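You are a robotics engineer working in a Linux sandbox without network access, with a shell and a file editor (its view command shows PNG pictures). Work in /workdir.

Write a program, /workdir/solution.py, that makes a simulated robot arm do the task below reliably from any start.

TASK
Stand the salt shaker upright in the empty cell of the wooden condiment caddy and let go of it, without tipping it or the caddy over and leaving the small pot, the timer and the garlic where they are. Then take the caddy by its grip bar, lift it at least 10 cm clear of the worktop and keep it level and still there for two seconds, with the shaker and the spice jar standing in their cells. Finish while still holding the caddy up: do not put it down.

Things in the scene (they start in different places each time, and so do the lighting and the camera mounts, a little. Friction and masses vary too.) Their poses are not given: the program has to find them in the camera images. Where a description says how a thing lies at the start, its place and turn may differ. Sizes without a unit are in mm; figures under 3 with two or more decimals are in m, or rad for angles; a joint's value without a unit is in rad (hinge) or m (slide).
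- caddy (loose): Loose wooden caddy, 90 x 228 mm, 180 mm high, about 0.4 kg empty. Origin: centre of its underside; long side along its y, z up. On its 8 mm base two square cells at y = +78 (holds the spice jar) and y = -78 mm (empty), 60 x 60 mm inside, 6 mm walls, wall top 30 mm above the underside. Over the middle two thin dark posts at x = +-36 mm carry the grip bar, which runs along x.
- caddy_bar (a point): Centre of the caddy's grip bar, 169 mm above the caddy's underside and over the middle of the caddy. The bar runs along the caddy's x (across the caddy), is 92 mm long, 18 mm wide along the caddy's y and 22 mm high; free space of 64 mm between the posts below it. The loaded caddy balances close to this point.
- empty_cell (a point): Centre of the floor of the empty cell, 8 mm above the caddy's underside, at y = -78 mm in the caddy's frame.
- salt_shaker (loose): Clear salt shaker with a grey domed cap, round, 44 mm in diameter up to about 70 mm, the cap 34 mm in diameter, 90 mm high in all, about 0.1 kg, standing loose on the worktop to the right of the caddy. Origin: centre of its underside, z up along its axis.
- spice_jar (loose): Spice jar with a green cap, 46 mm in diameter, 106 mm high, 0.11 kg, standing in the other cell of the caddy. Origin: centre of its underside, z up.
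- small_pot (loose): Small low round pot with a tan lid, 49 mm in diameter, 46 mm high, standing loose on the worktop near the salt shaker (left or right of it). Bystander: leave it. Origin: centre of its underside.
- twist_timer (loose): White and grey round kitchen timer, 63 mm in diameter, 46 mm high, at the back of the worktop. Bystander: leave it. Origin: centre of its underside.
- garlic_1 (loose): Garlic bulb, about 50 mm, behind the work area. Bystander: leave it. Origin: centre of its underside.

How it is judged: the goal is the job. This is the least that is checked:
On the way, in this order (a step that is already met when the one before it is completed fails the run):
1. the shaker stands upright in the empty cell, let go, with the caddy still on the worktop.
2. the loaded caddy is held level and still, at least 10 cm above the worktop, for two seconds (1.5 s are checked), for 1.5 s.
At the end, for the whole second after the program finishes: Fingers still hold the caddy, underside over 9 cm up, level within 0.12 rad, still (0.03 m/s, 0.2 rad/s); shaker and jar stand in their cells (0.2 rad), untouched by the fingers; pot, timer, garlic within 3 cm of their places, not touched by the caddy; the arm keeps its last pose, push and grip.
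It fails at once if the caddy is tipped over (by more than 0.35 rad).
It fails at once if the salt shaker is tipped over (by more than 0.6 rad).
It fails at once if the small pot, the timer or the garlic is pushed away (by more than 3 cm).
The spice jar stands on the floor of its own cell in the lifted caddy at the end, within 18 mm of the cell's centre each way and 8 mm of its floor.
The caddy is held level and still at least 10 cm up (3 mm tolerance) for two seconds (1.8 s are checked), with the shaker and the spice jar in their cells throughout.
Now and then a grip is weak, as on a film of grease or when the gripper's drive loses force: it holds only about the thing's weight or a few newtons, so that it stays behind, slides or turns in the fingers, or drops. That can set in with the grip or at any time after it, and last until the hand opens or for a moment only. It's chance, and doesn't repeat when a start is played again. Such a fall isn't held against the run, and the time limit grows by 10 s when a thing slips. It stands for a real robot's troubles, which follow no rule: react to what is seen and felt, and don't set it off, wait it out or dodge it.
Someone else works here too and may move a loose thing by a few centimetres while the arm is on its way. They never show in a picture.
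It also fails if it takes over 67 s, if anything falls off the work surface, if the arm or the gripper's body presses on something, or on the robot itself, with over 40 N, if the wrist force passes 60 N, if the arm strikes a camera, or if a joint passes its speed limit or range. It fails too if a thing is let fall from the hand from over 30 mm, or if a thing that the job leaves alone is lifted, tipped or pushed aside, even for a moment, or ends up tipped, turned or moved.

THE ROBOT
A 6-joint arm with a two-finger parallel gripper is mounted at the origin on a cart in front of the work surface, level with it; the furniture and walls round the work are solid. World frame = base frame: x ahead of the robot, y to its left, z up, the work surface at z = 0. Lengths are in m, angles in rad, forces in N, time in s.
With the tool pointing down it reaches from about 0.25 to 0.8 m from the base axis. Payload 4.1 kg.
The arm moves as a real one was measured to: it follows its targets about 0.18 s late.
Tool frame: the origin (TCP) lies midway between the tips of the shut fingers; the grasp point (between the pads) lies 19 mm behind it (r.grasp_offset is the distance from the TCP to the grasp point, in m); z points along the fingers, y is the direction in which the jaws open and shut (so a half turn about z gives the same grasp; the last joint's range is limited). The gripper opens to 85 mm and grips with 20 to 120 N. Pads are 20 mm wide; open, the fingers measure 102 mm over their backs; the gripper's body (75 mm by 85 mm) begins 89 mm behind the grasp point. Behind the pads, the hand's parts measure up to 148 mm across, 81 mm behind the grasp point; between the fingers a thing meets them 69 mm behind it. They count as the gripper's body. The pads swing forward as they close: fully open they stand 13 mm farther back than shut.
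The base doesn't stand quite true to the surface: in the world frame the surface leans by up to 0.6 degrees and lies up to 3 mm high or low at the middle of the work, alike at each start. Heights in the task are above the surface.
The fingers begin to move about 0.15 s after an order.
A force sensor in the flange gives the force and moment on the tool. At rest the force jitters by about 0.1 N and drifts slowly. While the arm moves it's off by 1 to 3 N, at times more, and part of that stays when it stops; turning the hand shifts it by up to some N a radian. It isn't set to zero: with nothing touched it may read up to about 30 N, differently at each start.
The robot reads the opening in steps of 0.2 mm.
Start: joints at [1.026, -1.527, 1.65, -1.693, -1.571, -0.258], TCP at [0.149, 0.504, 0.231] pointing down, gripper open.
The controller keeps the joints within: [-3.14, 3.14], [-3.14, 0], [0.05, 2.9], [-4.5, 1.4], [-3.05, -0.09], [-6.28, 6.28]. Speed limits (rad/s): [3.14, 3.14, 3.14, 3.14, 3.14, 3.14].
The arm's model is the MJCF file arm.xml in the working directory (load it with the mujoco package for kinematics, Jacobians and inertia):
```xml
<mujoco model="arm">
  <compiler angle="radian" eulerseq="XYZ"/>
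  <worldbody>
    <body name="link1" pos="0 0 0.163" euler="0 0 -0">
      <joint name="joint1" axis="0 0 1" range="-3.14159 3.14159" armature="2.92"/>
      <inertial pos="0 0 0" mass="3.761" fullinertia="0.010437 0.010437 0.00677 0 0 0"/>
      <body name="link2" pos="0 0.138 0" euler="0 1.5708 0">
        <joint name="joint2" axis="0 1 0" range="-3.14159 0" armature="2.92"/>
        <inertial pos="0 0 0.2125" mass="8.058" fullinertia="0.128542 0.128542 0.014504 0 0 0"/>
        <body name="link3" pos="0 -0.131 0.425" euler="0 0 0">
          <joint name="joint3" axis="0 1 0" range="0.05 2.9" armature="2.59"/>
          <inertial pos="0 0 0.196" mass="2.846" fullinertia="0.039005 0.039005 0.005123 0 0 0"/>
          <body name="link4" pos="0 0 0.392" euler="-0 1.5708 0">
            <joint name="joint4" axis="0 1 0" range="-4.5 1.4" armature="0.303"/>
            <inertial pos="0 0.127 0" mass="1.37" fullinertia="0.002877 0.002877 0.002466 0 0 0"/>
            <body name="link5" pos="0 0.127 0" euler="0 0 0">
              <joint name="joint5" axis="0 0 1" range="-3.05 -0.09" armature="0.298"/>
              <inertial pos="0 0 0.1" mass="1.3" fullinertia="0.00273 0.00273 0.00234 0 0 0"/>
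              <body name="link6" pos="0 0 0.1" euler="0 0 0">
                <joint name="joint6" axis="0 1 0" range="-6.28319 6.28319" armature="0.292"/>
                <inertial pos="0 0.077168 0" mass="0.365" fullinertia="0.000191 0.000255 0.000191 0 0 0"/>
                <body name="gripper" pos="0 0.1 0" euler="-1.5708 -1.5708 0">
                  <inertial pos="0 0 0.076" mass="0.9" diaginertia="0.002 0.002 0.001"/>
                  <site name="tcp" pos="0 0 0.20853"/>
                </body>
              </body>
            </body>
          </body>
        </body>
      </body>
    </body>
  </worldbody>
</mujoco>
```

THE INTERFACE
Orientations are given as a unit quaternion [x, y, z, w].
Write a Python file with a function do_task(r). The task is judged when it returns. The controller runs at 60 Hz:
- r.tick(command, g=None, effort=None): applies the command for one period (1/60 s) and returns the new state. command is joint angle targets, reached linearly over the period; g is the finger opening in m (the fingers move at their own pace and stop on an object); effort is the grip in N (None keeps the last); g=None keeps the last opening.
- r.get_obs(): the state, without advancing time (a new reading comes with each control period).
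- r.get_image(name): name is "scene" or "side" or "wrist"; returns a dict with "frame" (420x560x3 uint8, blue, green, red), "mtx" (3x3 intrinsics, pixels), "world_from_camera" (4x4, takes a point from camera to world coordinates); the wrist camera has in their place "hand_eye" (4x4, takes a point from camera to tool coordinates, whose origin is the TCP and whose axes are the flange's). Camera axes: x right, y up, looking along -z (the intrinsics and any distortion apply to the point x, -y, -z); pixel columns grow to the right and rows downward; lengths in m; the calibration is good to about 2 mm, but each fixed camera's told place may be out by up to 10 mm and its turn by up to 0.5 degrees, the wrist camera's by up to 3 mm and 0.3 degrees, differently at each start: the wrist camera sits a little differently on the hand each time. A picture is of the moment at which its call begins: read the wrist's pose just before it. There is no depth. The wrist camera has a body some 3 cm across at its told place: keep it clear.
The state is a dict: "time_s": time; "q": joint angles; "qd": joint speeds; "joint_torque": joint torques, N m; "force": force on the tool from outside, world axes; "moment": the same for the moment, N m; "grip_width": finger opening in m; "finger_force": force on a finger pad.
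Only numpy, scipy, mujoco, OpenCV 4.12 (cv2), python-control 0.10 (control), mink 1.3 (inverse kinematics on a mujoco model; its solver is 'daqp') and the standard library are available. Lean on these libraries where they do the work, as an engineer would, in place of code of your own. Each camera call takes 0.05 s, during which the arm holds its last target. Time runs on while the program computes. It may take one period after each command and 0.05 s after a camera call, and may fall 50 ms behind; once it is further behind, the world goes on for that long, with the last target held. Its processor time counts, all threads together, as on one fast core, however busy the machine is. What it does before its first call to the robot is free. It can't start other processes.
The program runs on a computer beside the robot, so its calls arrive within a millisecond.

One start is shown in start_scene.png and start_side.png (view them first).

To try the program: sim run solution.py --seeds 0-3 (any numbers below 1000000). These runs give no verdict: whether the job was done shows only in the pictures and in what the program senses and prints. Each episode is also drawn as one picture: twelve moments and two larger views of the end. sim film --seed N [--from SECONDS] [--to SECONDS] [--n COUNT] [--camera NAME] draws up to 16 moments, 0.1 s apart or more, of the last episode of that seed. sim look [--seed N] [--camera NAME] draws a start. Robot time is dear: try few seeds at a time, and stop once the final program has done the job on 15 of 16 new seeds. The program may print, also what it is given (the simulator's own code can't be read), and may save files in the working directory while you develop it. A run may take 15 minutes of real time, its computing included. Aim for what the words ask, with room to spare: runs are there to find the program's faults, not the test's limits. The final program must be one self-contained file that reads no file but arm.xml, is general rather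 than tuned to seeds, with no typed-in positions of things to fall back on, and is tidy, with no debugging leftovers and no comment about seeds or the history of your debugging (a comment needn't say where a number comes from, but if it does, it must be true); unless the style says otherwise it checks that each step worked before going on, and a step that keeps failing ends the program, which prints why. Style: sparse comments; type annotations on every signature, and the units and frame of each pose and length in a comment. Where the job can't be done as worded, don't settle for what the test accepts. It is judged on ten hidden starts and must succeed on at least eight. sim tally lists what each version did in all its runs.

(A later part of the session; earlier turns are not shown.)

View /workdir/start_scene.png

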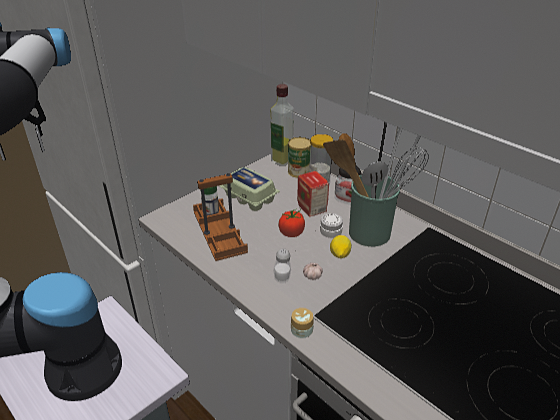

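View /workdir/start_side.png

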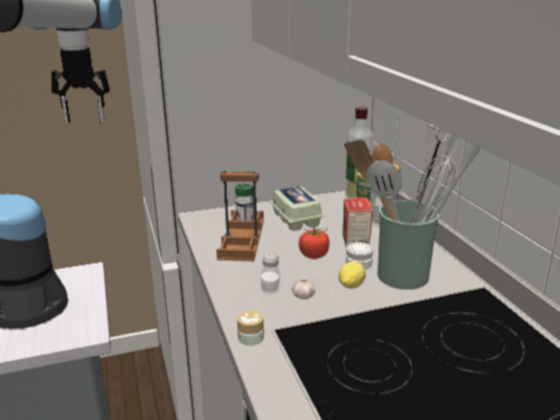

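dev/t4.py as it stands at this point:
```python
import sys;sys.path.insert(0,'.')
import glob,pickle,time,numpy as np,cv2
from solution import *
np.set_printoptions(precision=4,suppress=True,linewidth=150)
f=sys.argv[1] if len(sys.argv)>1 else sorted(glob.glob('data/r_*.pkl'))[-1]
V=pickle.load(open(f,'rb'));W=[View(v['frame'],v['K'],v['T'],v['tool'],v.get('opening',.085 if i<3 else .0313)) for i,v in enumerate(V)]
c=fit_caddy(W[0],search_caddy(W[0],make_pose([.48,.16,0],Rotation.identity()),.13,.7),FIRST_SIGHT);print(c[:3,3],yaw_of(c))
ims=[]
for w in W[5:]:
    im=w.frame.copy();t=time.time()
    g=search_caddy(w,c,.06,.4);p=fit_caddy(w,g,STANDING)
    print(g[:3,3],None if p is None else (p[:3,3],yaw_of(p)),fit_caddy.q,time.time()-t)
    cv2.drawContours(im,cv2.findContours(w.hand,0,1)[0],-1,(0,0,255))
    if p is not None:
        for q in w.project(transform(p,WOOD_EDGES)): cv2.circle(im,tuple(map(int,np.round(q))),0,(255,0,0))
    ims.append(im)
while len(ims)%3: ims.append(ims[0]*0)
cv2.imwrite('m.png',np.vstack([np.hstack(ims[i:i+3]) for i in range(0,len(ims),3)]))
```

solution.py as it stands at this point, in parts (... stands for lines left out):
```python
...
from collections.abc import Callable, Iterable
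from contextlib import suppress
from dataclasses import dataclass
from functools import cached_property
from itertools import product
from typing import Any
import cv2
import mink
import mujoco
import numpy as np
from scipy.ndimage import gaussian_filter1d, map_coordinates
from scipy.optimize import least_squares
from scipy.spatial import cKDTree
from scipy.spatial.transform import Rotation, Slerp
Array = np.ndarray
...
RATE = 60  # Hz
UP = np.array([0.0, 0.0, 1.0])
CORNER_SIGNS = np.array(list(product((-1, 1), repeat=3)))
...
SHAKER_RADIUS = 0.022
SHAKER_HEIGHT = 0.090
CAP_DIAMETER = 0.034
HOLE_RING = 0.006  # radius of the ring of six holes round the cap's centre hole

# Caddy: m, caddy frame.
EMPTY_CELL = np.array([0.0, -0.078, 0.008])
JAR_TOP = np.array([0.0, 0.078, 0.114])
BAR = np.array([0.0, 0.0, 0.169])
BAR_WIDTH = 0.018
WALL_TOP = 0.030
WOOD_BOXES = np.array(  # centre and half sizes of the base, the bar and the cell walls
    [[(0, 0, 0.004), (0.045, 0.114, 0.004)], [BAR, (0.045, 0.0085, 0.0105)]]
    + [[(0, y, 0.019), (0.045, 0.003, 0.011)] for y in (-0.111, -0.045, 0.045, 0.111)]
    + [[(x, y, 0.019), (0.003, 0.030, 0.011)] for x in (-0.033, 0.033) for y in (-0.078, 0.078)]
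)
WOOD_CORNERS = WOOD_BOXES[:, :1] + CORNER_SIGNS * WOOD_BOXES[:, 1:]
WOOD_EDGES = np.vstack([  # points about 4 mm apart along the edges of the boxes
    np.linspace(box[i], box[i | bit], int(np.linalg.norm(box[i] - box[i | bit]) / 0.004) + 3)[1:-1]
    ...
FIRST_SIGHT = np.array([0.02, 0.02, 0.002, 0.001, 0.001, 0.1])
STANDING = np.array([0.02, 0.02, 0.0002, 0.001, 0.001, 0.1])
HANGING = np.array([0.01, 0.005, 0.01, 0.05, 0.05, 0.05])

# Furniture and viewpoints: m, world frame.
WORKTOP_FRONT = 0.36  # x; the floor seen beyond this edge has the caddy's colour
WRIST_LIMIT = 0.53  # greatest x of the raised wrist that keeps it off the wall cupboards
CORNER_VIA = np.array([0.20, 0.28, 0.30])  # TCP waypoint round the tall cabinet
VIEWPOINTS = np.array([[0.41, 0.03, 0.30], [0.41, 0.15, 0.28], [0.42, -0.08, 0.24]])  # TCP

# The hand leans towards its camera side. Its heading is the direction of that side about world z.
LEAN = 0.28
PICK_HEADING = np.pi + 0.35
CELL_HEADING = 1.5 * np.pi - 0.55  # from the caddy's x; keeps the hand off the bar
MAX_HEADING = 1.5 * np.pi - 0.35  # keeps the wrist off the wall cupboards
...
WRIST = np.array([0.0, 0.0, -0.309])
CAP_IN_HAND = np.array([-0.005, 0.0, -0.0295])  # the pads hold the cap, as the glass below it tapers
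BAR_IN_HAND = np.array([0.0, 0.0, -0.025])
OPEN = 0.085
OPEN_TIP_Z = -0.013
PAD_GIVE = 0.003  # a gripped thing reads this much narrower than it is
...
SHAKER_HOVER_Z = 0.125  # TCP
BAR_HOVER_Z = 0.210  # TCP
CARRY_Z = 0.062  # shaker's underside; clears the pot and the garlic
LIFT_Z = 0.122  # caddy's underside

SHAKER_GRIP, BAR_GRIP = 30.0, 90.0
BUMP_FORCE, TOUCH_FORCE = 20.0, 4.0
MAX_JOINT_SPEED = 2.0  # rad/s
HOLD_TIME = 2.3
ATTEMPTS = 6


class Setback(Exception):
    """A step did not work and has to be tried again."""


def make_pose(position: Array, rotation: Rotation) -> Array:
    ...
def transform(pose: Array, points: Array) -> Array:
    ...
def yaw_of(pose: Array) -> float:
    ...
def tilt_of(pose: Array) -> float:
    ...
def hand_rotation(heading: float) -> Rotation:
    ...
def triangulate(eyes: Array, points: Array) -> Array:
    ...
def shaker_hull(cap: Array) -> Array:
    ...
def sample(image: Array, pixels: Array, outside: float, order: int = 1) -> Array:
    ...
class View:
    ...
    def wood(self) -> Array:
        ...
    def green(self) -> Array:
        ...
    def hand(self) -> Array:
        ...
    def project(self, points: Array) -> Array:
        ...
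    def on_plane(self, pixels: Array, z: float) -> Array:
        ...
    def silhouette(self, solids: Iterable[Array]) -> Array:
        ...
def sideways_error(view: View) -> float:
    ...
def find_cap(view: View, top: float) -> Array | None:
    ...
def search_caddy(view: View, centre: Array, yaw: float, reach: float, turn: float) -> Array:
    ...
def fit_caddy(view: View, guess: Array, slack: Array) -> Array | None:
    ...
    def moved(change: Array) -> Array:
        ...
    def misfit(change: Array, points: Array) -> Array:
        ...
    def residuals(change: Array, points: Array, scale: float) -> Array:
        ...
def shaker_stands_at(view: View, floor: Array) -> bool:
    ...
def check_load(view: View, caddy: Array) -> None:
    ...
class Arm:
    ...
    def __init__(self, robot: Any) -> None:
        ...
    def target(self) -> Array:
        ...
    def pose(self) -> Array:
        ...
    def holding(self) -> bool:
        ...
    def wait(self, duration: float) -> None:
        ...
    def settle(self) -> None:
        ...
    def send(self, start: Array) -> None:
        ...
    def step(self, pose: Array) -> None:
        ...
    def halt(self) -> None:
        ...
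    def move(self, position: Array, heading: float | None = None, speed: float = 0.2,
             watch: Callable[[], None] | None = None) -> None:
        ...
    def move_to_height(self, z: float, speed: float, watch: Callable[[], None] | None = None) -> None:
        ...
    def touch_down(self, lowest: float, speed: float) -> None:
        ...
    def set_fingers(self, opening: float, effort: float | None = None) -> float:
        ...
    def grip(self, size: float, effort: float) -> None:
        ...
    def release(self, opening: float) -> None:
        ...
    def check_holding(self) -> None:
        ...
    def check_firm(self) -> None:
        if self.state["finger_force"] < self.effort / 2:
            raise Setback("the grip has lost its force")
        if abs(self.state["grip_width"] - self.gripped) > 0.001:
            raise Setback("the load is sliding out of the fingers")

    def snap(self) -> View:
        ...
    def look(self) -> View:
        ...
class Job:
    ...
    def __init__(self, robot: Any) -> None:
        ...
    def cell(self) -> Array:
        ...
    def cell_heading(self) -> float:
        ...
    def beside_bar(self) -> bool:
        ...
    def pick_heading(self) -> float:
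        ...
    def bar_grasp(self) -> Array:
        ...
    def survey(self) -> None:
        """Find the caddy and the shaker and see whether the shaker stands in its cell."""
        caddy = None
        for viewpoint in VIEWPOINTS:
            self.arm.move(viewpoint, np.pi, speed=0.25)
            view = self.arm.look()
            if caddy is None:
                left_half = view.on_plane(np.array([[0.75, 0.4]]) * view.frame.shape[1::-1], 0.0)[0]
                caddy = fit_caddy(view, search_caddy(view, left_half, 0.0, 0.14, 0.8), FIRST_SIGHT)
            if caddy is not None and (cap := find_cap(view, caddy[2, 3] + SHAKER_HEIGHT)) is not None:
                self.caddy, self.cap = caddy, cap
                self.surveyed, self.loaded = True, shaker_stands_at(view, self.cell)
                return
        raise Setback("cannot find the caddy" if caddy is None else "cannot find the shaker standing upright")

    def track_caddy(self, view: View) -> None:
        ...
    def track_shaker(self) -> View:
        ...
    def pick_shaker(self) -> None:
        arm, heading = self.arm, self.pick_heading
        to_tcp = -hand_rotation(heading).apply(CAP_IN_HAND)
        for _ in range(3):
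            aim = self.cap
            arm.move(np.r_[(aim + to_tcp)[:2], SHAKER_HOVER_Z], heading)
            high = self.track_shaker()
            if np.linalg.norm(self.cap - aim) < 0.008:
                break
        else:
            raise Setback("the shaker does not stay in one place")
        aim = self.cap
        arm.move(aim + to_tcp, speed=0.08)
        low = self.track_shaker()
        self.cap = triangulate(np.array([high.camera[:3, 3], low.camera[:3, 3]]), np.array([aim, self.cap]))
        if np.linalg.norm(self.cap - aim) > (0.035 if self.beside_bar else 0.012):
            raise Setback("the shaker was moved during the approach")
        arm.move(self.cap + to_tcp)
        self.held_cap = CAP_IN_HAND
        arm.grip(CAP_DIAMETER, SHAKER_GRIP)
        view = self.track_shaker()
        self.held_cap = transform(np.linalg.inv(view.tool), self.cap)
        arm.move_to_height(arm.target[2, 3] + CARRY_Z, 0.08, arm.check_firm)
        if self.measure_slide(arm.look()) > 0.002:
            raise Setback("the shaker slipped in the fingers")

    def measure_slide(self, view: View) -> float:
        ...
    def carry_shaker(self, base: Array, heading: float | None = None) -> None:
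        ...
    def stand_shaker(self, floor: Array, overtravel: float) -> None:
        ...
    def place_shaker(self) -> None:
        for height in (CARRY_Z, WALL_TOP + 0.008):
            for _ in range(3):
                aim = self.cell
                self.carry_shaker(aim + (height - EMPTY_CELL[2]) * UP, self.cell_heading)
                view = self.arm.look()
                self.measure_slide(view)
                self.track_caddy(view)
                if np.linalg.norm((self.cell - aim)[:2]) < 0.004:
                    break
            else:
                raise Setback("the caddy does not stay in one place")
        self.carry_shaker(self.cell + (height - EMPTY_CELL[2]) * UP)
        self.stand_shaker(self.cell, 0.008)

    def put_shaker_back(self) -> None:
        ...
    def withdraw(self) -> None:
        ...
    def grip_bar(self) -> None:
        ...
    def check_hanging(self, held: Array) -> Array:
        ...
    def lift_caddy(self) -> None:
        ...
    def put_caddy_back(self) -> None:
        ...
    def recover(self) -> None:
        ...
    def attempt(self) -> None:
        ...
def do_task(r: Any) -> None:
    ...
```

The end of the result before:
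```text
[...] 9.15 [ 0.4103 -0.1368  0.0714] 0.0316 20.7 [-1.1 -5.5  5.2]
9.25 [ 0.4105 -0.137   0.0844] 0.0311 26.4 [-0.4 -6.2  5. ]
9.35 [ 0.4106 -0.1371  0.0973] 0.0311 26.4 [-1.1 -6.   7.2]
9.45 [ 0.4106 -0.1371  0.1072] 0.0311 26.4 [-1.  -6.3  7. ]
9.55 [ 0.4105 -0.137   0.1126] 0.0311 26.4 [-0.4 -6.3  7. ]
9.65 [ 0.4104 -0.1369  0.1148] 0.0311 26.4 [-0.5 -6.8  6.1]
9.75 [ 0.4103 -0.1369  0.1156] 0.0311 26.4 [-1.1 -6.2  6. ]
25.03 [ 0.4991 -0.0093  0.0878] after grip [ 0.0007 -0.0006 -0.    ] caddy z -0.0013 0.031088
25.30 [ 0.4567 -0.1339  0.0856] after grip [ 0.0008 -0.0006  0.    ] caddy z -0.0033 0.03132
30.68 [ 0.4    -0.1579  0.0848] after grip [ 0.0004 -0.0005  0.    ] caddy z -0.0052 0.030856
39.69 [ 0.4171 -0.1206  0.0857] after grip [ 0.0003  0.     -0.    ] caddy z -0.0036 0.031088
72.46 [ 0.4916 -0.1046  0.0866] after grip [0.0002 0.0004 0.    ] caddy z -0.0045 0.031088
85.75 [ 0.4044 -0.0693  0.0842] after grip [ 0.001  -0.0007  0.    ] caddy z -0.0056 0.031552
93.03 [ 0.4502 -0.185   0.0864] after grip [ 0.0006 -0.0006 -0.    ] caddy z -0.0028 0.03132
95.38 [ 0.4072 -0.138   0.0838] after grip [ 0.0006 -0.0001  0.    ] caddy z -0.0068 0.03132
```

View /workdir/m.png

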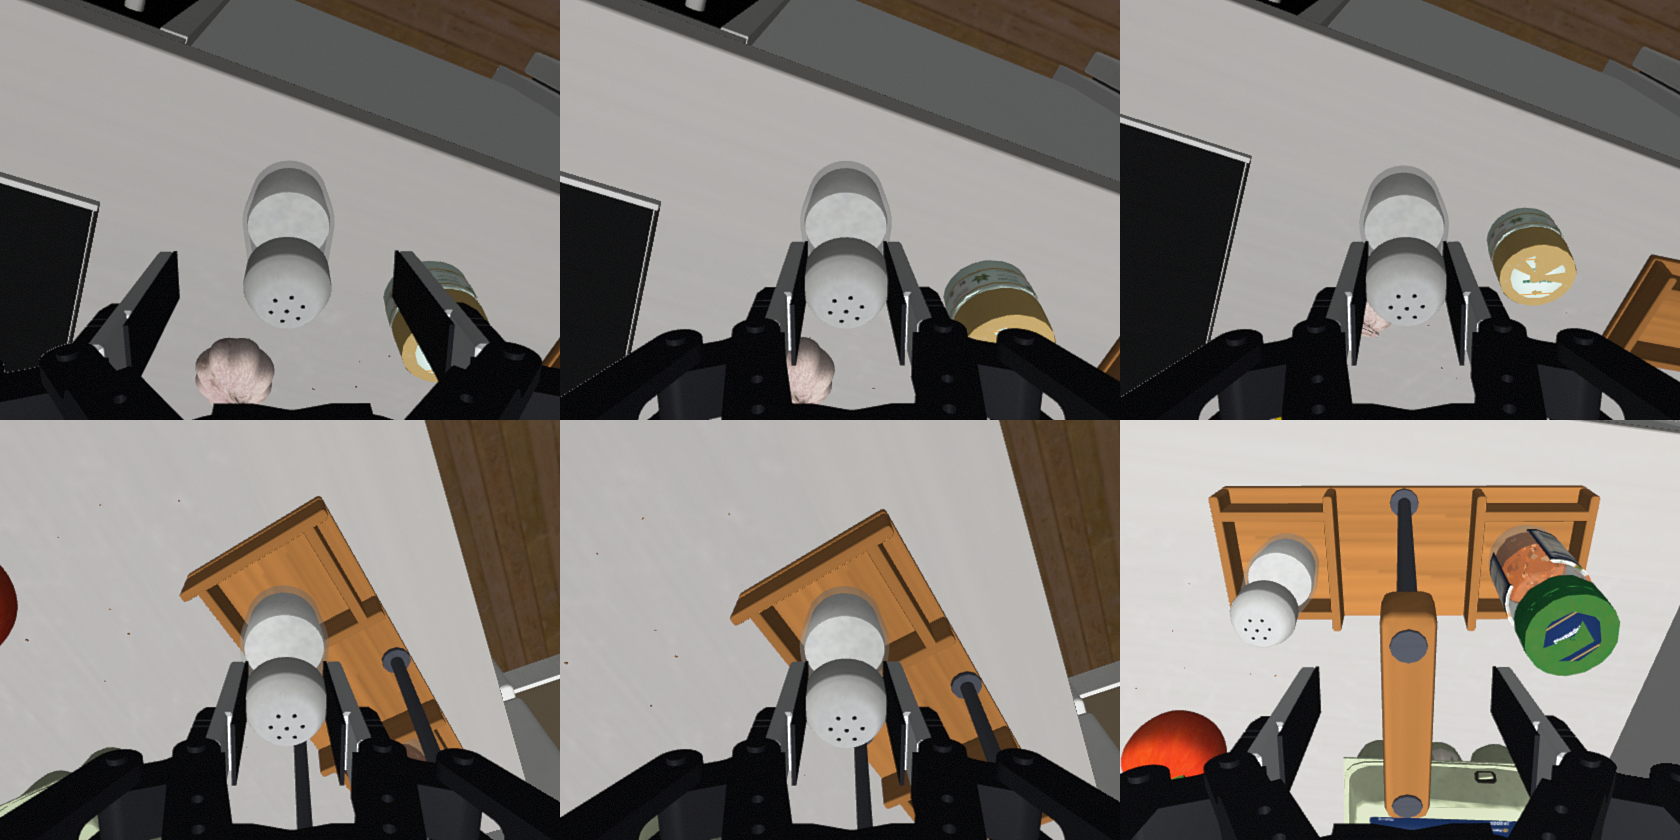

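```bash
cd /workdir; python - <<'E'
s=open('/workdir/solution.py').read()
def rep(a,b):
    global s
    assert s.count(a)==1,a
    s=s.replace(a,b)
rep("if self.measure_slide(arm.look()) > 0.002:","if abs(self.measure_slide(arm.look())) > 0.001:")
rep("ATTEMPTS = 6","ATTEMPTS = 8")
rep('''        for height in (CARRY_Z, WALL_TOP + 0.008):
''','''        for height in (CARRY_Z, ENTRY_Z):
''')
rep("self.carry_shaker(self.cell + (height - EMPTY_CELL[2]) * UP)\n","self.carry_shaker(self.cell + (ENTRY_Z - EMPTY_CELL[2]) * UP)\n")
rep("WALL_TOP = 0.030\n","")
rep("LIFT_Z = ","ENTRY_Z = 0.038  # shaker's underside; just above the cell's walls\nLIFT_Z = ")
rep("the load is sliding out of the fingers","the load or the fingers have shifted in the grip")
open('/workdir/solution.py','w').write(s)
E
cat > dev/inject2.txt <<'E'
_rg=np.random.default_rng()
def _off(s):
    a=_rg.uniform(0,6.28); d=.04*np.array([np.cos(a),np.sin(a),0]); print('OFFSET',d)
    s.caddy=make_pose(s.caddy[:3,3]+d,Rotation.from_euler('z',yaw_of(s.caddy)+_rg.uniform(-.15,.15)))
_pl=Job.place_shaker
def _x(s): _off(s); _pl(s)
Job.place_shaker=_x
_gb=Job.grip_bar
def _y(s): _off(s); _gb(s)
Job.grip_bar=_y
E
cat solution.py dev/wrap.txt dev/inject2.txt > dev/inj.py; sim run dev/inj.py --seeds 30-32 | grep -v -E "slide|drawn"
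```

```text
seed 30: ran (32.06 s, 0.06 s of it while the program computed)
  peaks (forces smoothed over 0.04 s; joint_speed as a share of its limit): {'wrist_N': 15.51, 'joint_speed': 0.59}
  printed:
    side 0.002
    OFFSET [-0.04    0.0015  0.    ]
    caddy 15.075 [ 0.507   0.1744 -0.006 ] -0.141
    caddy 16.025 [ 0.5063  0.1746 -0.0059] -0.142
    caddy 16.8417 [ 0.5066  0.1748 -0.0059] -0.141
    stands 19.3917 [0.0013 0.0016]
    OFFSET [-0.0391 -0.0084  0.    ]
    caddy 23.1417 [ 0.5072  0.171  -0.0057] -0.143
    caddy 24.0583 [ 0.507   0.1713 -0.0055] -0.14
    stands 24.0583 [0.0004 0.002 ]
    caddy 25.1417 [ 0.5073  0.1717 -0.0053] -0.142
    Done: the loaded caddy has hung level and still for the hold time and is still held.
    log data/r_1799215015.01 30.7083
seed 31: ran (34.2 s, 0.07 s of it while the program computed)
  peaks (forces smoothed over 0.04 s; joint_speed as a share of its limit): {'wrist_N': 14.65, 'joint_speed': 0.57}; upsets: ['salt_shaker was moved 18 mm at 4.7 s']
  printed:
    side 0.0045
    OFFSET [0.0393 0.0076 0.    ]
    caddy 11.4333 [ 0.4657  0.1213 -0.0045] 0.023
    caddy 12.3833 [ 0.4656  0.1209 -0.0045] 0.022
    caddy 13.2 [ 0.4659  0.1211 -0.0045] 0.023
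    stands 15.8667 [0.0001 0.    ]
    OFFSET [ 0.0023 -0.0399  0.    ]
    caddy 19.5167 [ 0.4663  0.1213 -0.0046] 0.021
    caddy 20.4333 [ 0.4663  0.1209 -0.0048] 0.021
    stands 20.4333 [-0.0017  0.0015]
    caddy 21.5333 [ 0.4664  0.1208 -0.0049] 0.021
    Attempt 1 stopped at 22.4 s: the grip has lost its force.
    OFFSET [ 0.0367 -0.0158  0.    ]
    caddy 25.1 [ 0.4662  0.1211 -0.005 ] 0.018
    caddy 26.0 [ 0.4665  0.1213 -0.005 ] 0.018
    caddy 27.1 [ 0.4666  0.1211 -0.0051] 0.019
    Done: the loaded caddy has hung level and still for the hold time and is still held.
    log data/r_1799215019.57 32.7833
seed 32: ran (34.04 s, 0.09 s of it while the program computed)
  peaks (forces smoothed over 0.04 s; joint_speed as a share of its limit): {'wrist_N': 15.7, 'joint_speed': 0.52}
  printed:
    side 0.0017
    OFFSET [0.0215 0.0338 0.    ]
    caddy 11.3917 [ 0.4408  0.1601 -0.0039] -0.048
    caddy 12.325 [ 0.4412  0.1605 -0.004 ] -0.048
    caddy 13.1583 [ 0.4412  0.1606 -0.0039] -0.047
    stands 15.775 [0.0007 0.0007]
    OFFSET [0.0179 0.0358 0.    ]
    caddy 19.775 [ 0.4411  0.159  -0.0038] -0.049
    caddy 20.7417 [ 0.4412  0.1591 -0.0037] -0.048
    stands 20.7417 [-0.0001  0.0015]
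    caddy 21.8583 [ 0.4414  0.1594 -0.0035] -0.049
    Attempt 1 stopped at 22.7 s: the grip has lost its force.
    OFFSET [-0.0353  0.0189  0.    ]
    caddy 25.0083 [ 0.4413  0.1586 -0.0035] -0.052
    caddy 25.9083 [ 0.4413  0.1588 -0.0035] -0.055
    caddy 27.0083 [ 0.4414  0.1592 -0.0034] -0.055
    Done: the loaded caddy has hung level and still for the hold time and is still held.
    log data/r_1799215021.06 32.6917
3 run
```

```bash
cd /workdir; python - <<'E'
import pickle,numpy as np,cv2
from solution import *
V=pickle.load(open('data/r_1799215015.01.pkl','rb'));W=[View(v['frame'],v['K'],v['T'],v['tool'],v['opening']) for v in V]
for v,w in zip(V[:7],W): print(v['t'],w.tool[:3,3].round(3),find_cap(w,.085))
cv2.imwrite('m.png',np.vstack([np.hstack([W[i].frame for i in (1,2,3)]),np.hstack([W[i].frame for i in (4,5,6)])]))
E
```

View /workdir/m.png

```text
0.0 [0.149 0.504 0.231] None
3.7167 [0.41 0.03 0.3 ] None
5.0917 [0.41 0.15 0.28] None
6.6917 [ 0.42 -0.08  0.24] [ 0.41366534 -0.26381428  0.085     ]
8.275 [ 0.417 -0.263  0.125] [ 0.41442152 -0.26318667  0.085     ]
9.5417 [ 0.418 -0.262  0.055] [ 0.41434988 -0.26300754  0.085     ]
10.6583 [ 0.418 -0.262  0.056] [ 0.41445755 -0.26292518  0.085     ]
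```

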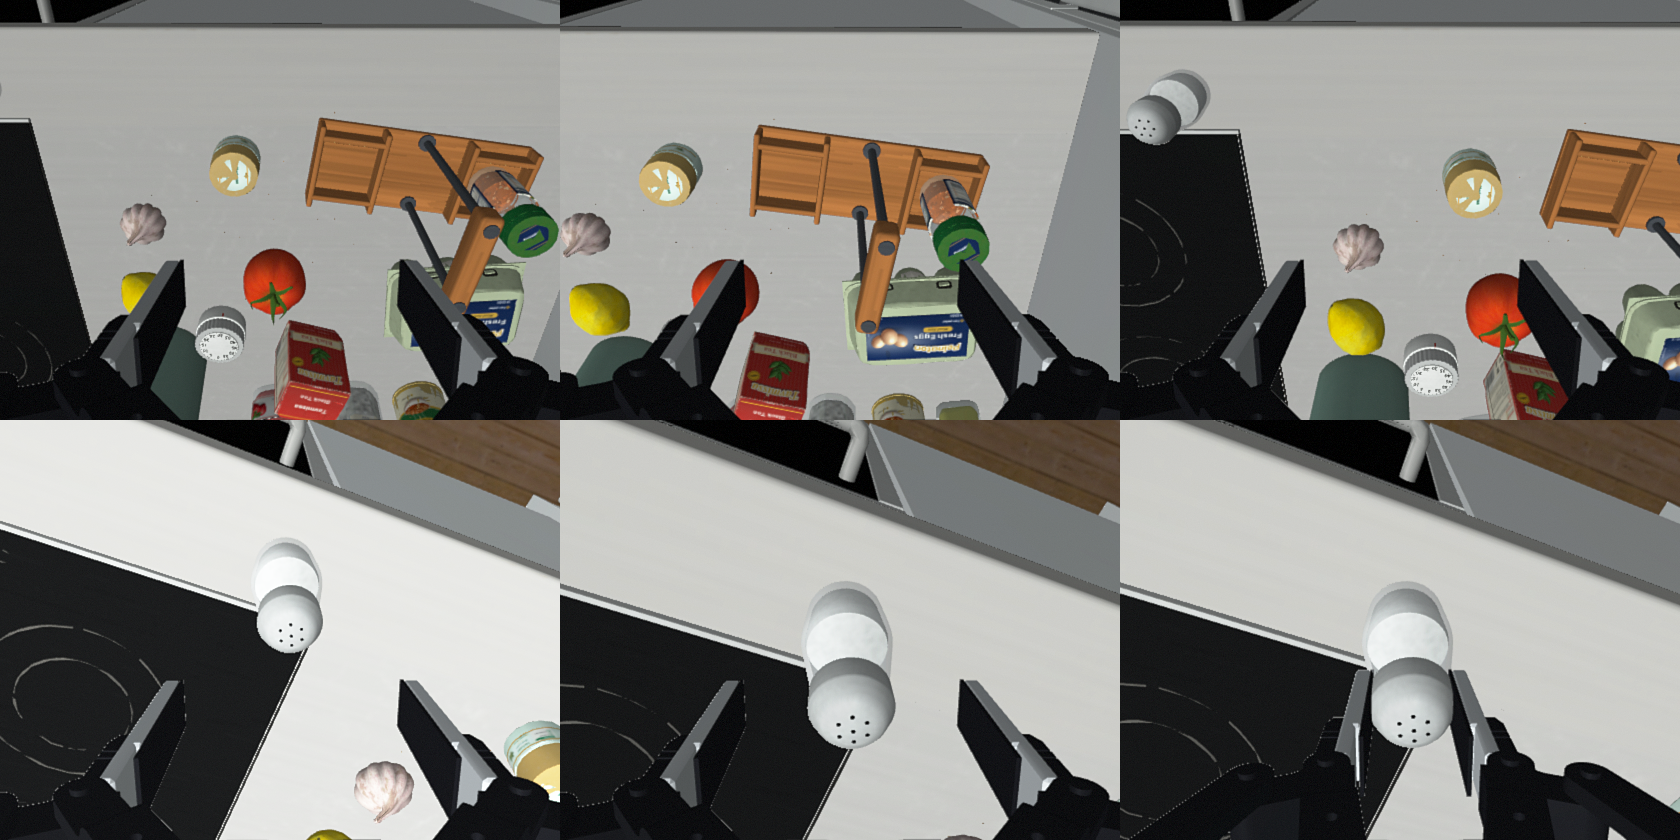

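```bash
cd /workdir; python - <<'E'
s=open('/workdir/solution.py').read()
def rep(a,b):
    global s
    assert s.count(a)==1,a
    s=s.replace(a,b)
rep("[[0.41, 0.03, 0.30], [0.41, 0.15, 0.28], [0.42, -0.08, 0.24]]","[[0.41, 0.02, 0.30], [0.42, -0.18, 0.28], [0.47, -0.05, 0.26], [0.41, 0.15, 0.28]]")
rep('''left_half = view.on_plane(np.array([[0.75, 0.4]]) * view.frame.shape[1::-1], 0.0)[0]
                caddy = fit_caddy(view, search_caddy(view, left_half, 0.0, 0.14, 0.8), FIRST_SIGHT)''','''centre = view.on_plane(np.array([[0.65, 0.4]]) * view.frame.shape[1::-1], 0.0)[0]
                caddy = fit_caddy(view, search_caddy(view, centre, 0.0, 0.18, 0.8), FIRST_SIGHT)''')
rep('''        for _ in range(3):
            aim = self.cap
''','''        if arm.target[2, 3] > BAR_HOVER_Z:
            arm.move(np.r_[(self.cap + to_tcp)[:2], BAR_HOVER_Z], heading)
        for _ in range(3):
            aim = self.cap
''')
open('/workdir/solution.py','w').write(s)
E
python - <<'E'
import pickle,numpy as np,glob
from solution import *
n=bad=0
for f in sorted(glob.glob('data/r_*.pkl'))[3:]:
    for v in pickle.load(open(f,'rb')):
        if v['tool'][2,3]>.275 and v['opening']>.08:
            w=View(v['frame'],v['K'],v['T'],v['tool'],v['opening']);c=w.on_plane(np.array([[.65,.4]])*(560,420),0)[0]
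            n+=1;bad+=fit_caddy(w,search_caddy(w,c,0,.18,.8),FIRST_SIGHT) is None
print(n,bad)
E
awk 'length>120' solution.py; sim run solution.py --seeds 100-107 | tee final1.txt
```

```text
25 0
seed 100: ran (27.12 s, 0.08 s of it while the program computed)
  peaks (forces smoothed over 0.04 s; joint_speed as a share of its limit): {'wrist_N': 12.04, 'joint_speed': 0.58}
  printed:
    Done: the loaded caddy has hung level and still for the hold time and is still held.
seed 101: ran (27.17 s, 0.12 s of it while the program computed)
  peaks (forces smoothed over 0.04 s; joint_speed as a share of its limit): {'wrist_N': 12.71, 'joint_speed': 0.6}
  printed:
    Done: the loaded caddy has hung level and still for the hold time and is still held.
seed 102: ran (26.95 s, 0.1 s of it while the program computed)
  peaks (forces smoothed over 0.04 s; joint_speed as a share of its limit): {'wrist_N': 13.8, 'joint_speed': 0.52}; upsets: ['salt_shaker was moved 26 mm at 4.7 s']
  printed:
    Done: the loaded caddy has hung level and still for the hold time and is still held.
seed 103: ran (27.59 s, 0.11 s of it while the program computed)
  peaks (forces smoothed over 0.04 s; joint_speed as a share of its limit): {'wrist_N': 16.14, 'joint_speed': 0.52}; upsets: ['salt_shaker was moved 18 mm at 4.7 s']
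  printed:
    Done: the loaded caddy has hung level and still for the hold time and is still held.
seed 104: ran (36.56 s, 0.07 s of it while the program computed)
  peaks (forces smoothed over 0.04 s; joint_speed as a share of its limit): {'wrist_N': 16.2, 'joint_speed': 0.52}
  printed:
    Attempt 1 stopped at 11.1 s: the shaker slipped in the fingers.
    Done: the loaded caddy has hung level and still for the hold time and is still held.
seed 105: ran (27.0 s, 0.15 s of it while the program computed)
  peaks (forces smoothed over 0.04 s; joint_speed as a share of its limit): {'wrist_N': 16.89, 'joint_speed': 0.52}; upsets: ['salt_shaker was moved 29 mm at 5.1 s']
  printed:
    Done: the loaded caddy has hung level and still for the hold time and is still held.
seed 106: ran (26.63 s, 0.08 s of it while the program computed)
  peaks (forces smoothed over 0.04 s; joint_speed as a share of its limit): {'wrist_N': 14.83, 'joint_speed': 0.53}
  printed:
    Done: the loaded caddy has hung level and still for the hold time and is still held.
seed 107: ran (26.32 s, 0.14 s of it while the program computed)
  peaks (forces smoothed over 0.04 s; joint_speed as a share of its limit): {'wrist_N': 14.68, 'joint_speed': 0.52}
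  printed:
    Done: the loaded caddy has hung level and still for the hold time and is still held.
seed 100 drawn, picture: /workdir/pics/film_41_100.png
seed 101 drawn, picture: /workdir/pics/film_41_101.png
seed 102 drawn, picture: /workdir/pics/film_41_102.png
seed 103 drawn, picture: /workdir/pics/film_41_103.png
seed 104 drawn, picture: /workdir/pics/film_41_104.png
seed 105 drawn, picture: /workdir/pics/film_41_105.png
seed 106 drawn, picture: /workdir/pics/film_41_106.png
seed 107 drawn, picture: /workdir/pics/film_41_107.png
8 run
```

```bash
cd /workdir; sim run solution.py --seeds 108-115 | tee final2.txt | grep -v -E "drawn|printed"; python - <<'E'
import cv2,glob,numpy as np
ims=[cv2.resize(cv2.imread(glob.glob(f'pics/film_*_{s}.png')[0])[675:],(900,338),interpolation=cv2.INTER_AREA) for s in range(100,116)]
for k in (0,1): cv2.imwrite(f'm{k}.png',np.vstack([np.hstack(ims[i:i+2]) for i in range(8*k,8*k+8,2)]))
E
```

View /workdir/m0.png

View /workdir/m1.png

```text
seed 108: ran (27.92 s, 0.11 s of it while the program computed)
  peaks (forces smoothed over 0.04 s; joint_speed as a share of its limit): {'wrist_N': 19.5, 'joint_speed': 0.52}; upsets: ['salt_shaker was moved 27 mm at 4.7 s']
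    Done: the loaded caddy has hung level and still for the hold time and is still held.
seed 109: ran (41.79 s, 0.14 s of it while the program computed)
  peaks (forces smoothed over 0.04 s; joint_speed as a share of its limit): {'wrist_N': 15.16, 'joint_speed': 0.59}
    Attempt 1 stopped at 9.7 s: the shaker slipped in the fingers.
    Attempt 2 stopped at 17.0 s: the grip has lost its force.
    Done: the loaded caddy has hung level and still for the hold time and is still held.
seed 110: ran (26.6 s, 0.05 s of it while the program computed)
  peaks (forces smoothed over 0.04 s; joint_speed as a share of its limit): {'wrist_N': 13.08, 'joint_speed': 0.59}
    Done: the loaded caddy has hung level and still for the hold time and is still held.
seed 111: ran (27.24 s, 0.09 s of it while the program computed)
  peaks (forces smoothed over 0.04 s; joint_speed as a share of its limit): {'wrist_N': 15.82, 'joint_speed': 0.52}
    Done: the loaded caddy has hung level and still for the hold time and is still held.
seed 112: ran (27.65 s, 0.1 s of it while the program computed)
  peaks (forces smoothed over 0.04 s; joint_speed as a share of its limit): {'wrist_N': 15.01, 'joint_speed': 0.52}
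    Done: the loaded caddy has hung level and still for the hold time and is still held.
seed 113: ran (26.54 s, 0.12 s of it while the program computed)
  peaks (forces smoothed over 0.04 s; joint_speed as a share of its limit): {'wrist_N': 15.25, 'joint_speed': 0.52}
    Done: the loaded caddy has hung level and still for the hold time and is still held.
seed 114: ran (26.47 s, 0.08 s of it while the program computed)
  peaks (forces smoothed over 0.04 s; joint_speed as a share of its limit): {'wrist_N': 16.04, 'joint_speed': 0.52}
    Done: the loaded caddy has hung level and still for the hold time and is still held.
seed 115: ran (27.22 s, 0.06 s of it while the program computed)
  peaks (forces smoothed over 0.04 s; joint_speed as a share of its limit): {'wrist_N': 15.07, 'joint_speed': 0.52}
    Done: the loaded caddy has hung level and still for the hold time and is still held.
8 run
```

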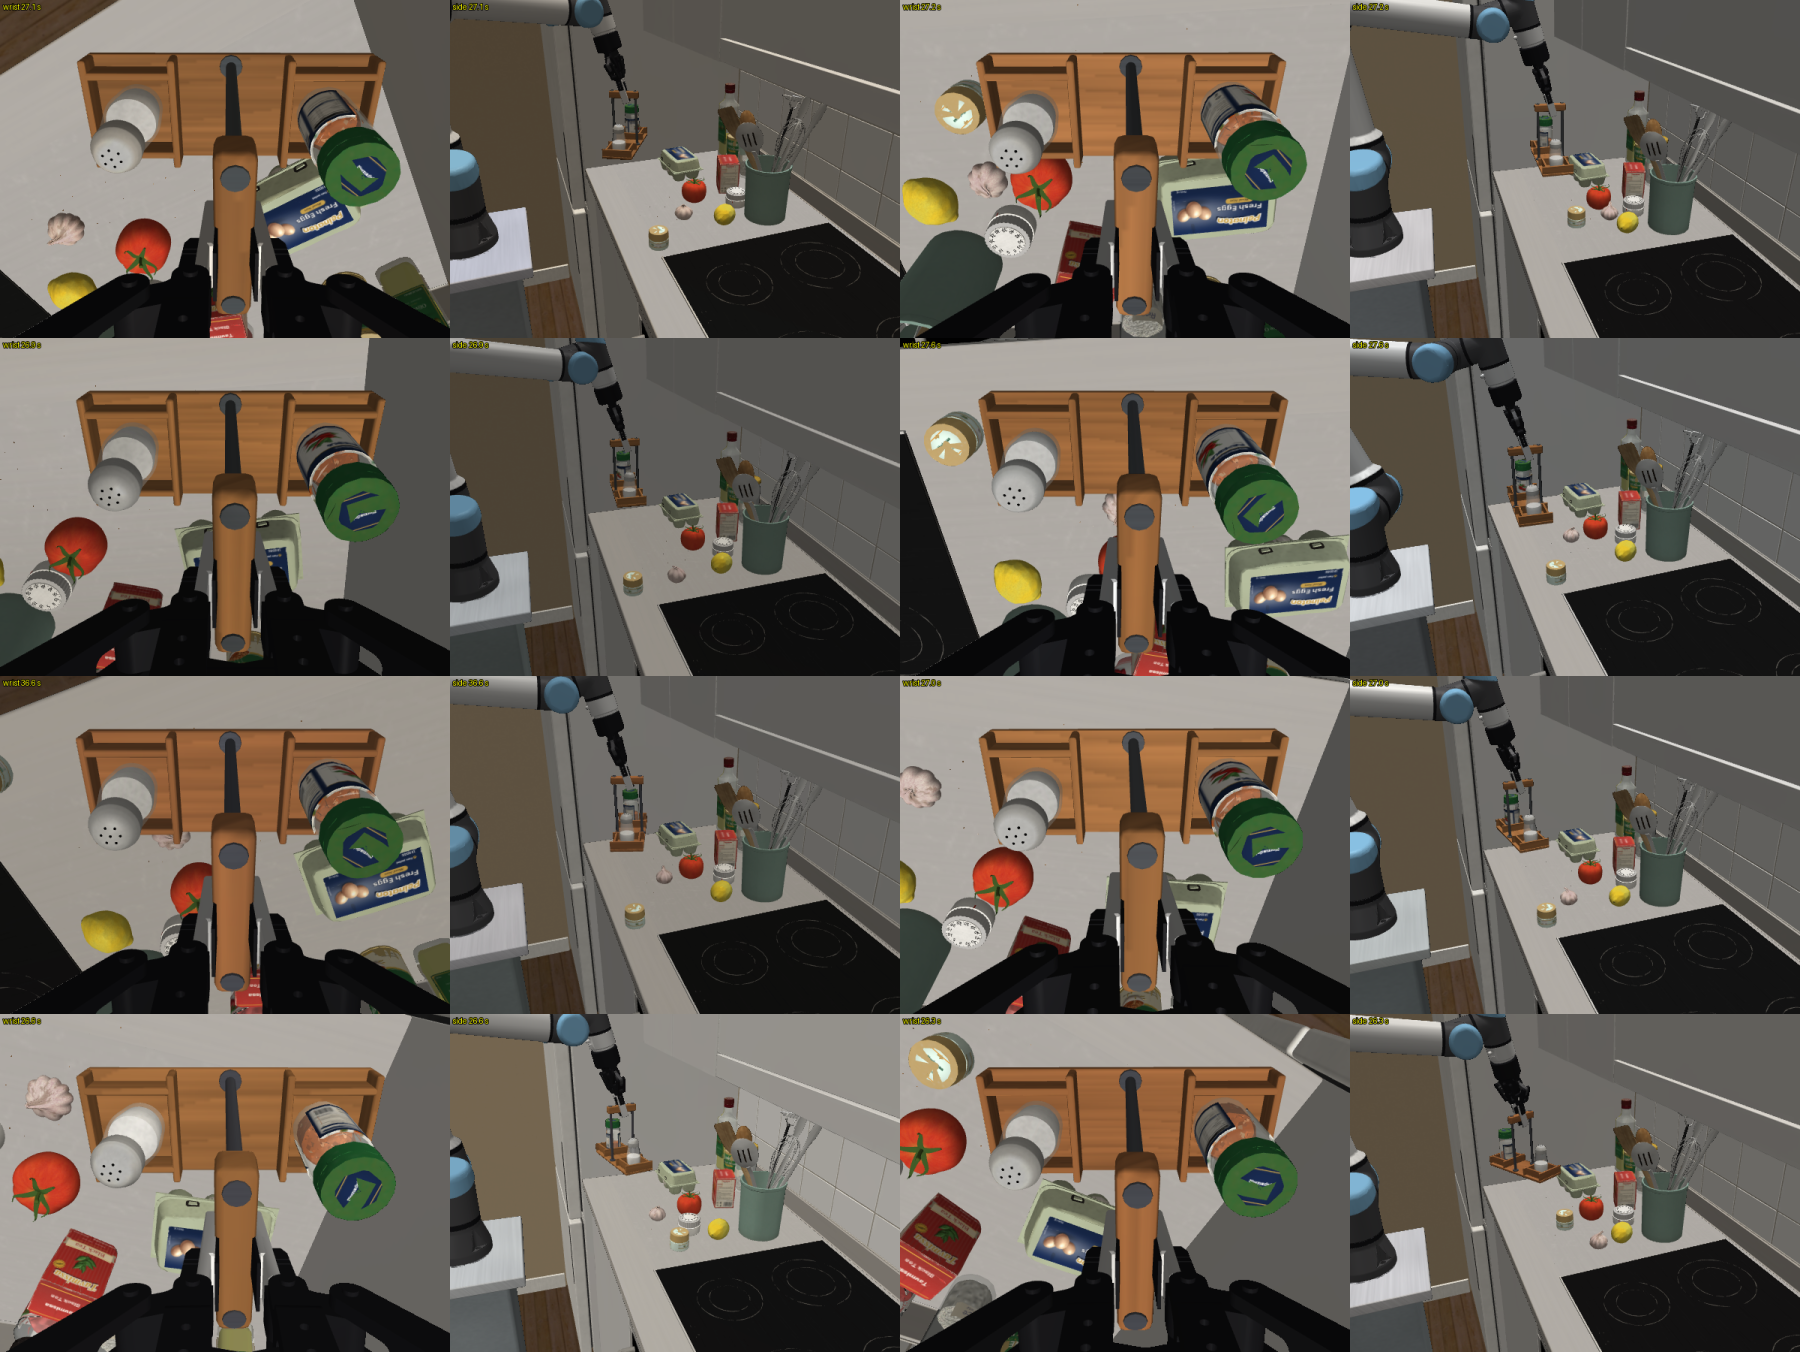

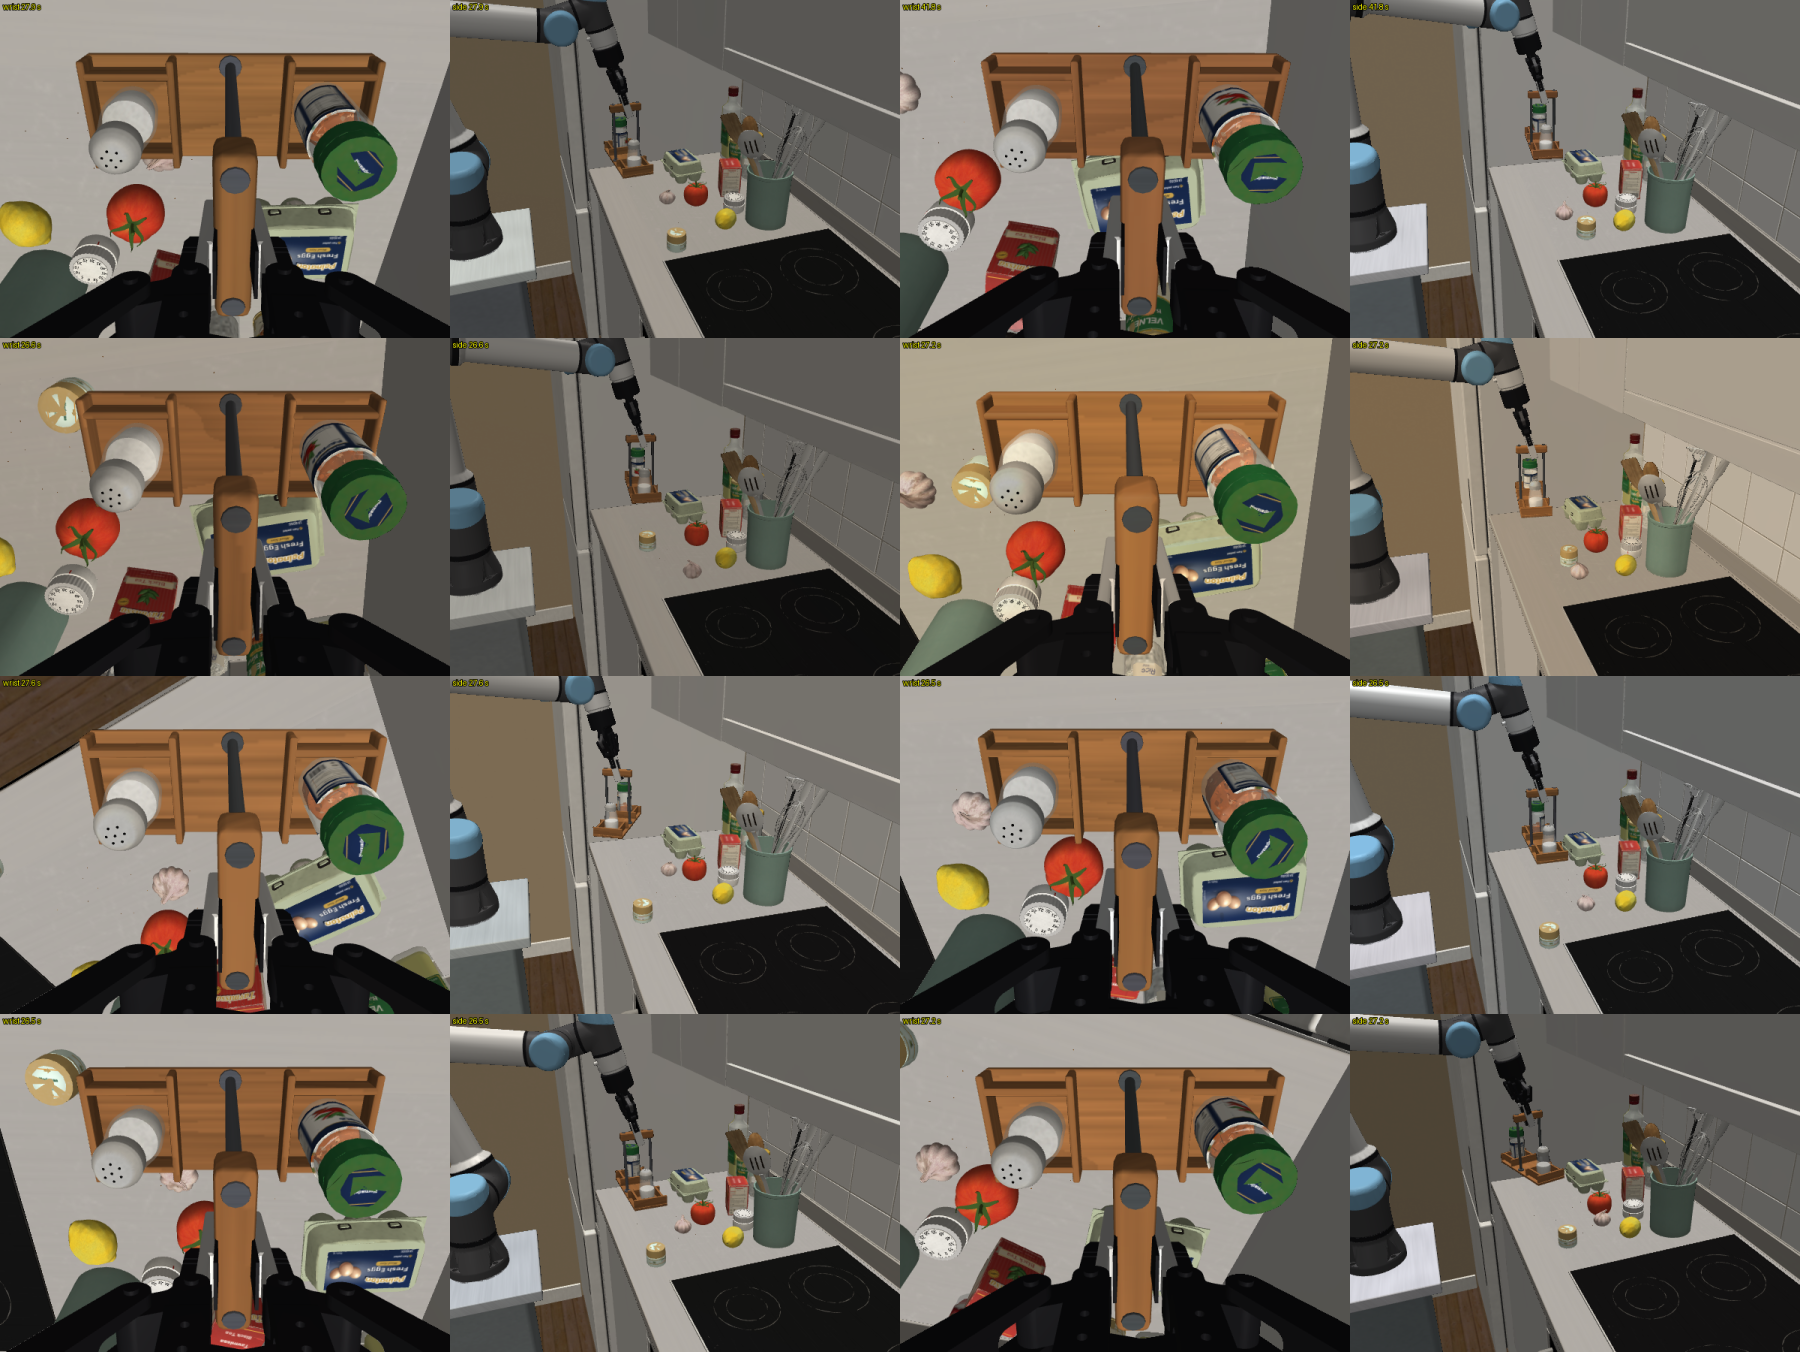

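```bash
cd /workdir; sim film --seed 104 --from 9.5 --to 17 --n 12 --camera side; sim film --seed 109 --from 8 --to 19 --n 12 --camera side; sim tally | tail -8; python - <<'E'
import cv2,glob,numpy as np,ast,re
cv2.imwrite('m.png',np.vstack([cv2.imread(glob.glob(f'pics/part_*_{s}.png')[0]) for s in (104,109)]))
s=open('solution.py').read();t=ast.parse(s)
print([f.name for f in ast.walk(t) if isinstance(f,ast.FunctionDef) and (f.returns is None or any(a.annotation is None and a.arg!='self' for a in f.args.args))])
names=set(re.findall(r'\b[A-Z][A-Z_]+\b',s))|{f.name for f in ast.walk(t) if isinstance(f,ast.FunctionDef)}
print([n for n in names if len(re.findall(r'\b'+n+r'\b',s))<2], len(s.splitlines()), re.findall('print.*|seed.*',s))
E
```

View /workdir/m.png

```text
picture: /workdir/pics/part_3_104.png
picture: /workdir/pics/part_4_109.png
version 5, dev/run.py: 1 runs, on seeds 10; peak wrist force 60 N, highest fall 0 mm, largest shift of a thing to be left alone 0 mm
version 6, dev/run.py: 1 runs, on seeds 10; peak wrist force 16 N, highest fall 0 mm, largest shift of a thing to be left alone 0 mm
version 7, dev/run.py: 6 runs, on seeds 11-16; peak wrist force 16 N, highest fall 0 mm, largest shift of a thing to be left alone 0 mm
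version 8, dev/inj.py: 1 runs, on seeds 1; peak wrist force 15 N, highest fall 2 mm, largest shift of a thing to be left alone 0 mm
version 9, dev/run.py: 1 runs, on seeds 13; peak wrist force 14 N, highest fall 0 mm, largest shift of a thing to be left alone 0 mm
version 10, dev/run.py: 8 runs, on seeds 20-27; peak wrist force 19 N, highest fall 2 mm, largest shift of a thing to be left alone 0 mm
version 11, dev/inj.py: 3 runs, on seeds 30-32; peak wrist force 16 N, highest fall 0 mm, largest shift of a thing to be left alone 0 mm
version 12, solution.py as it stands: 16 runs, on seeds 100-115; peak wrist force 20 N, highest fall 0 mm, largest shift of a thing to be left alone 0 mm
[]
['MORPH_ELLIPSE', 'do_task', 'ZYX', 'MORPH_CLOSE'] 673 ['print(f"Attempt {number} stopped at {job.arm.state[\'time_s\']:.1f} s: {reason}.")', 'print("Done: the loaded caddy has hung level and still for the hold time and is still held.")', 'print(f"Giving up after {ATTEMPTS} attempts: {reason}.")']
```

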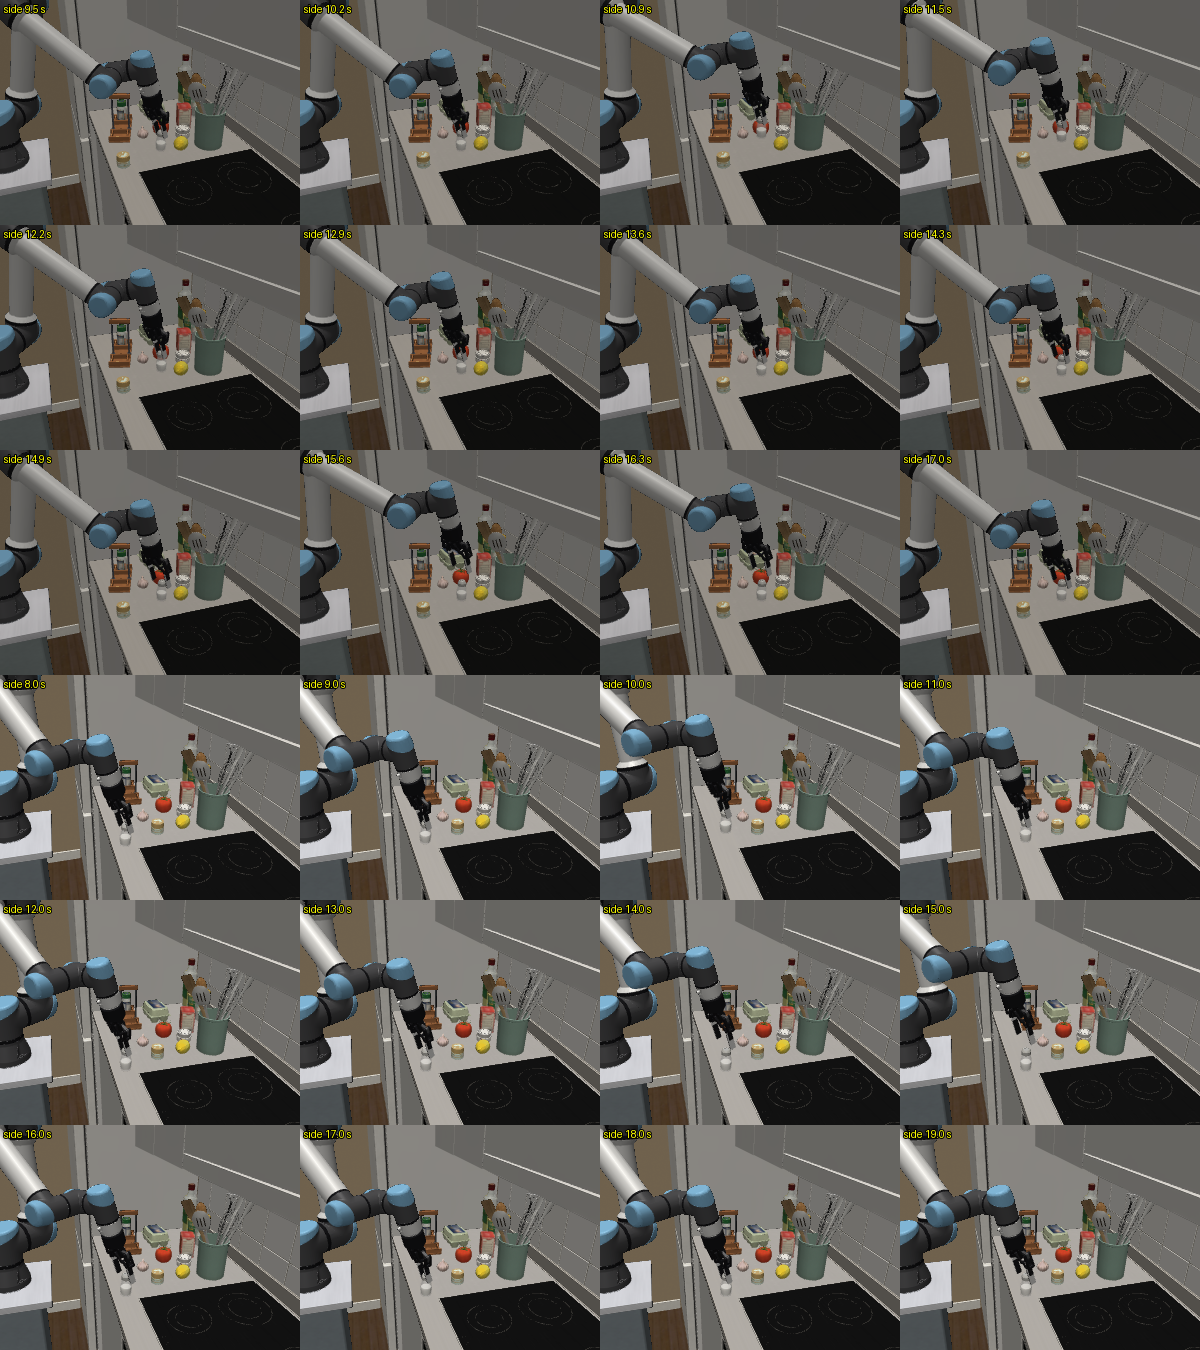

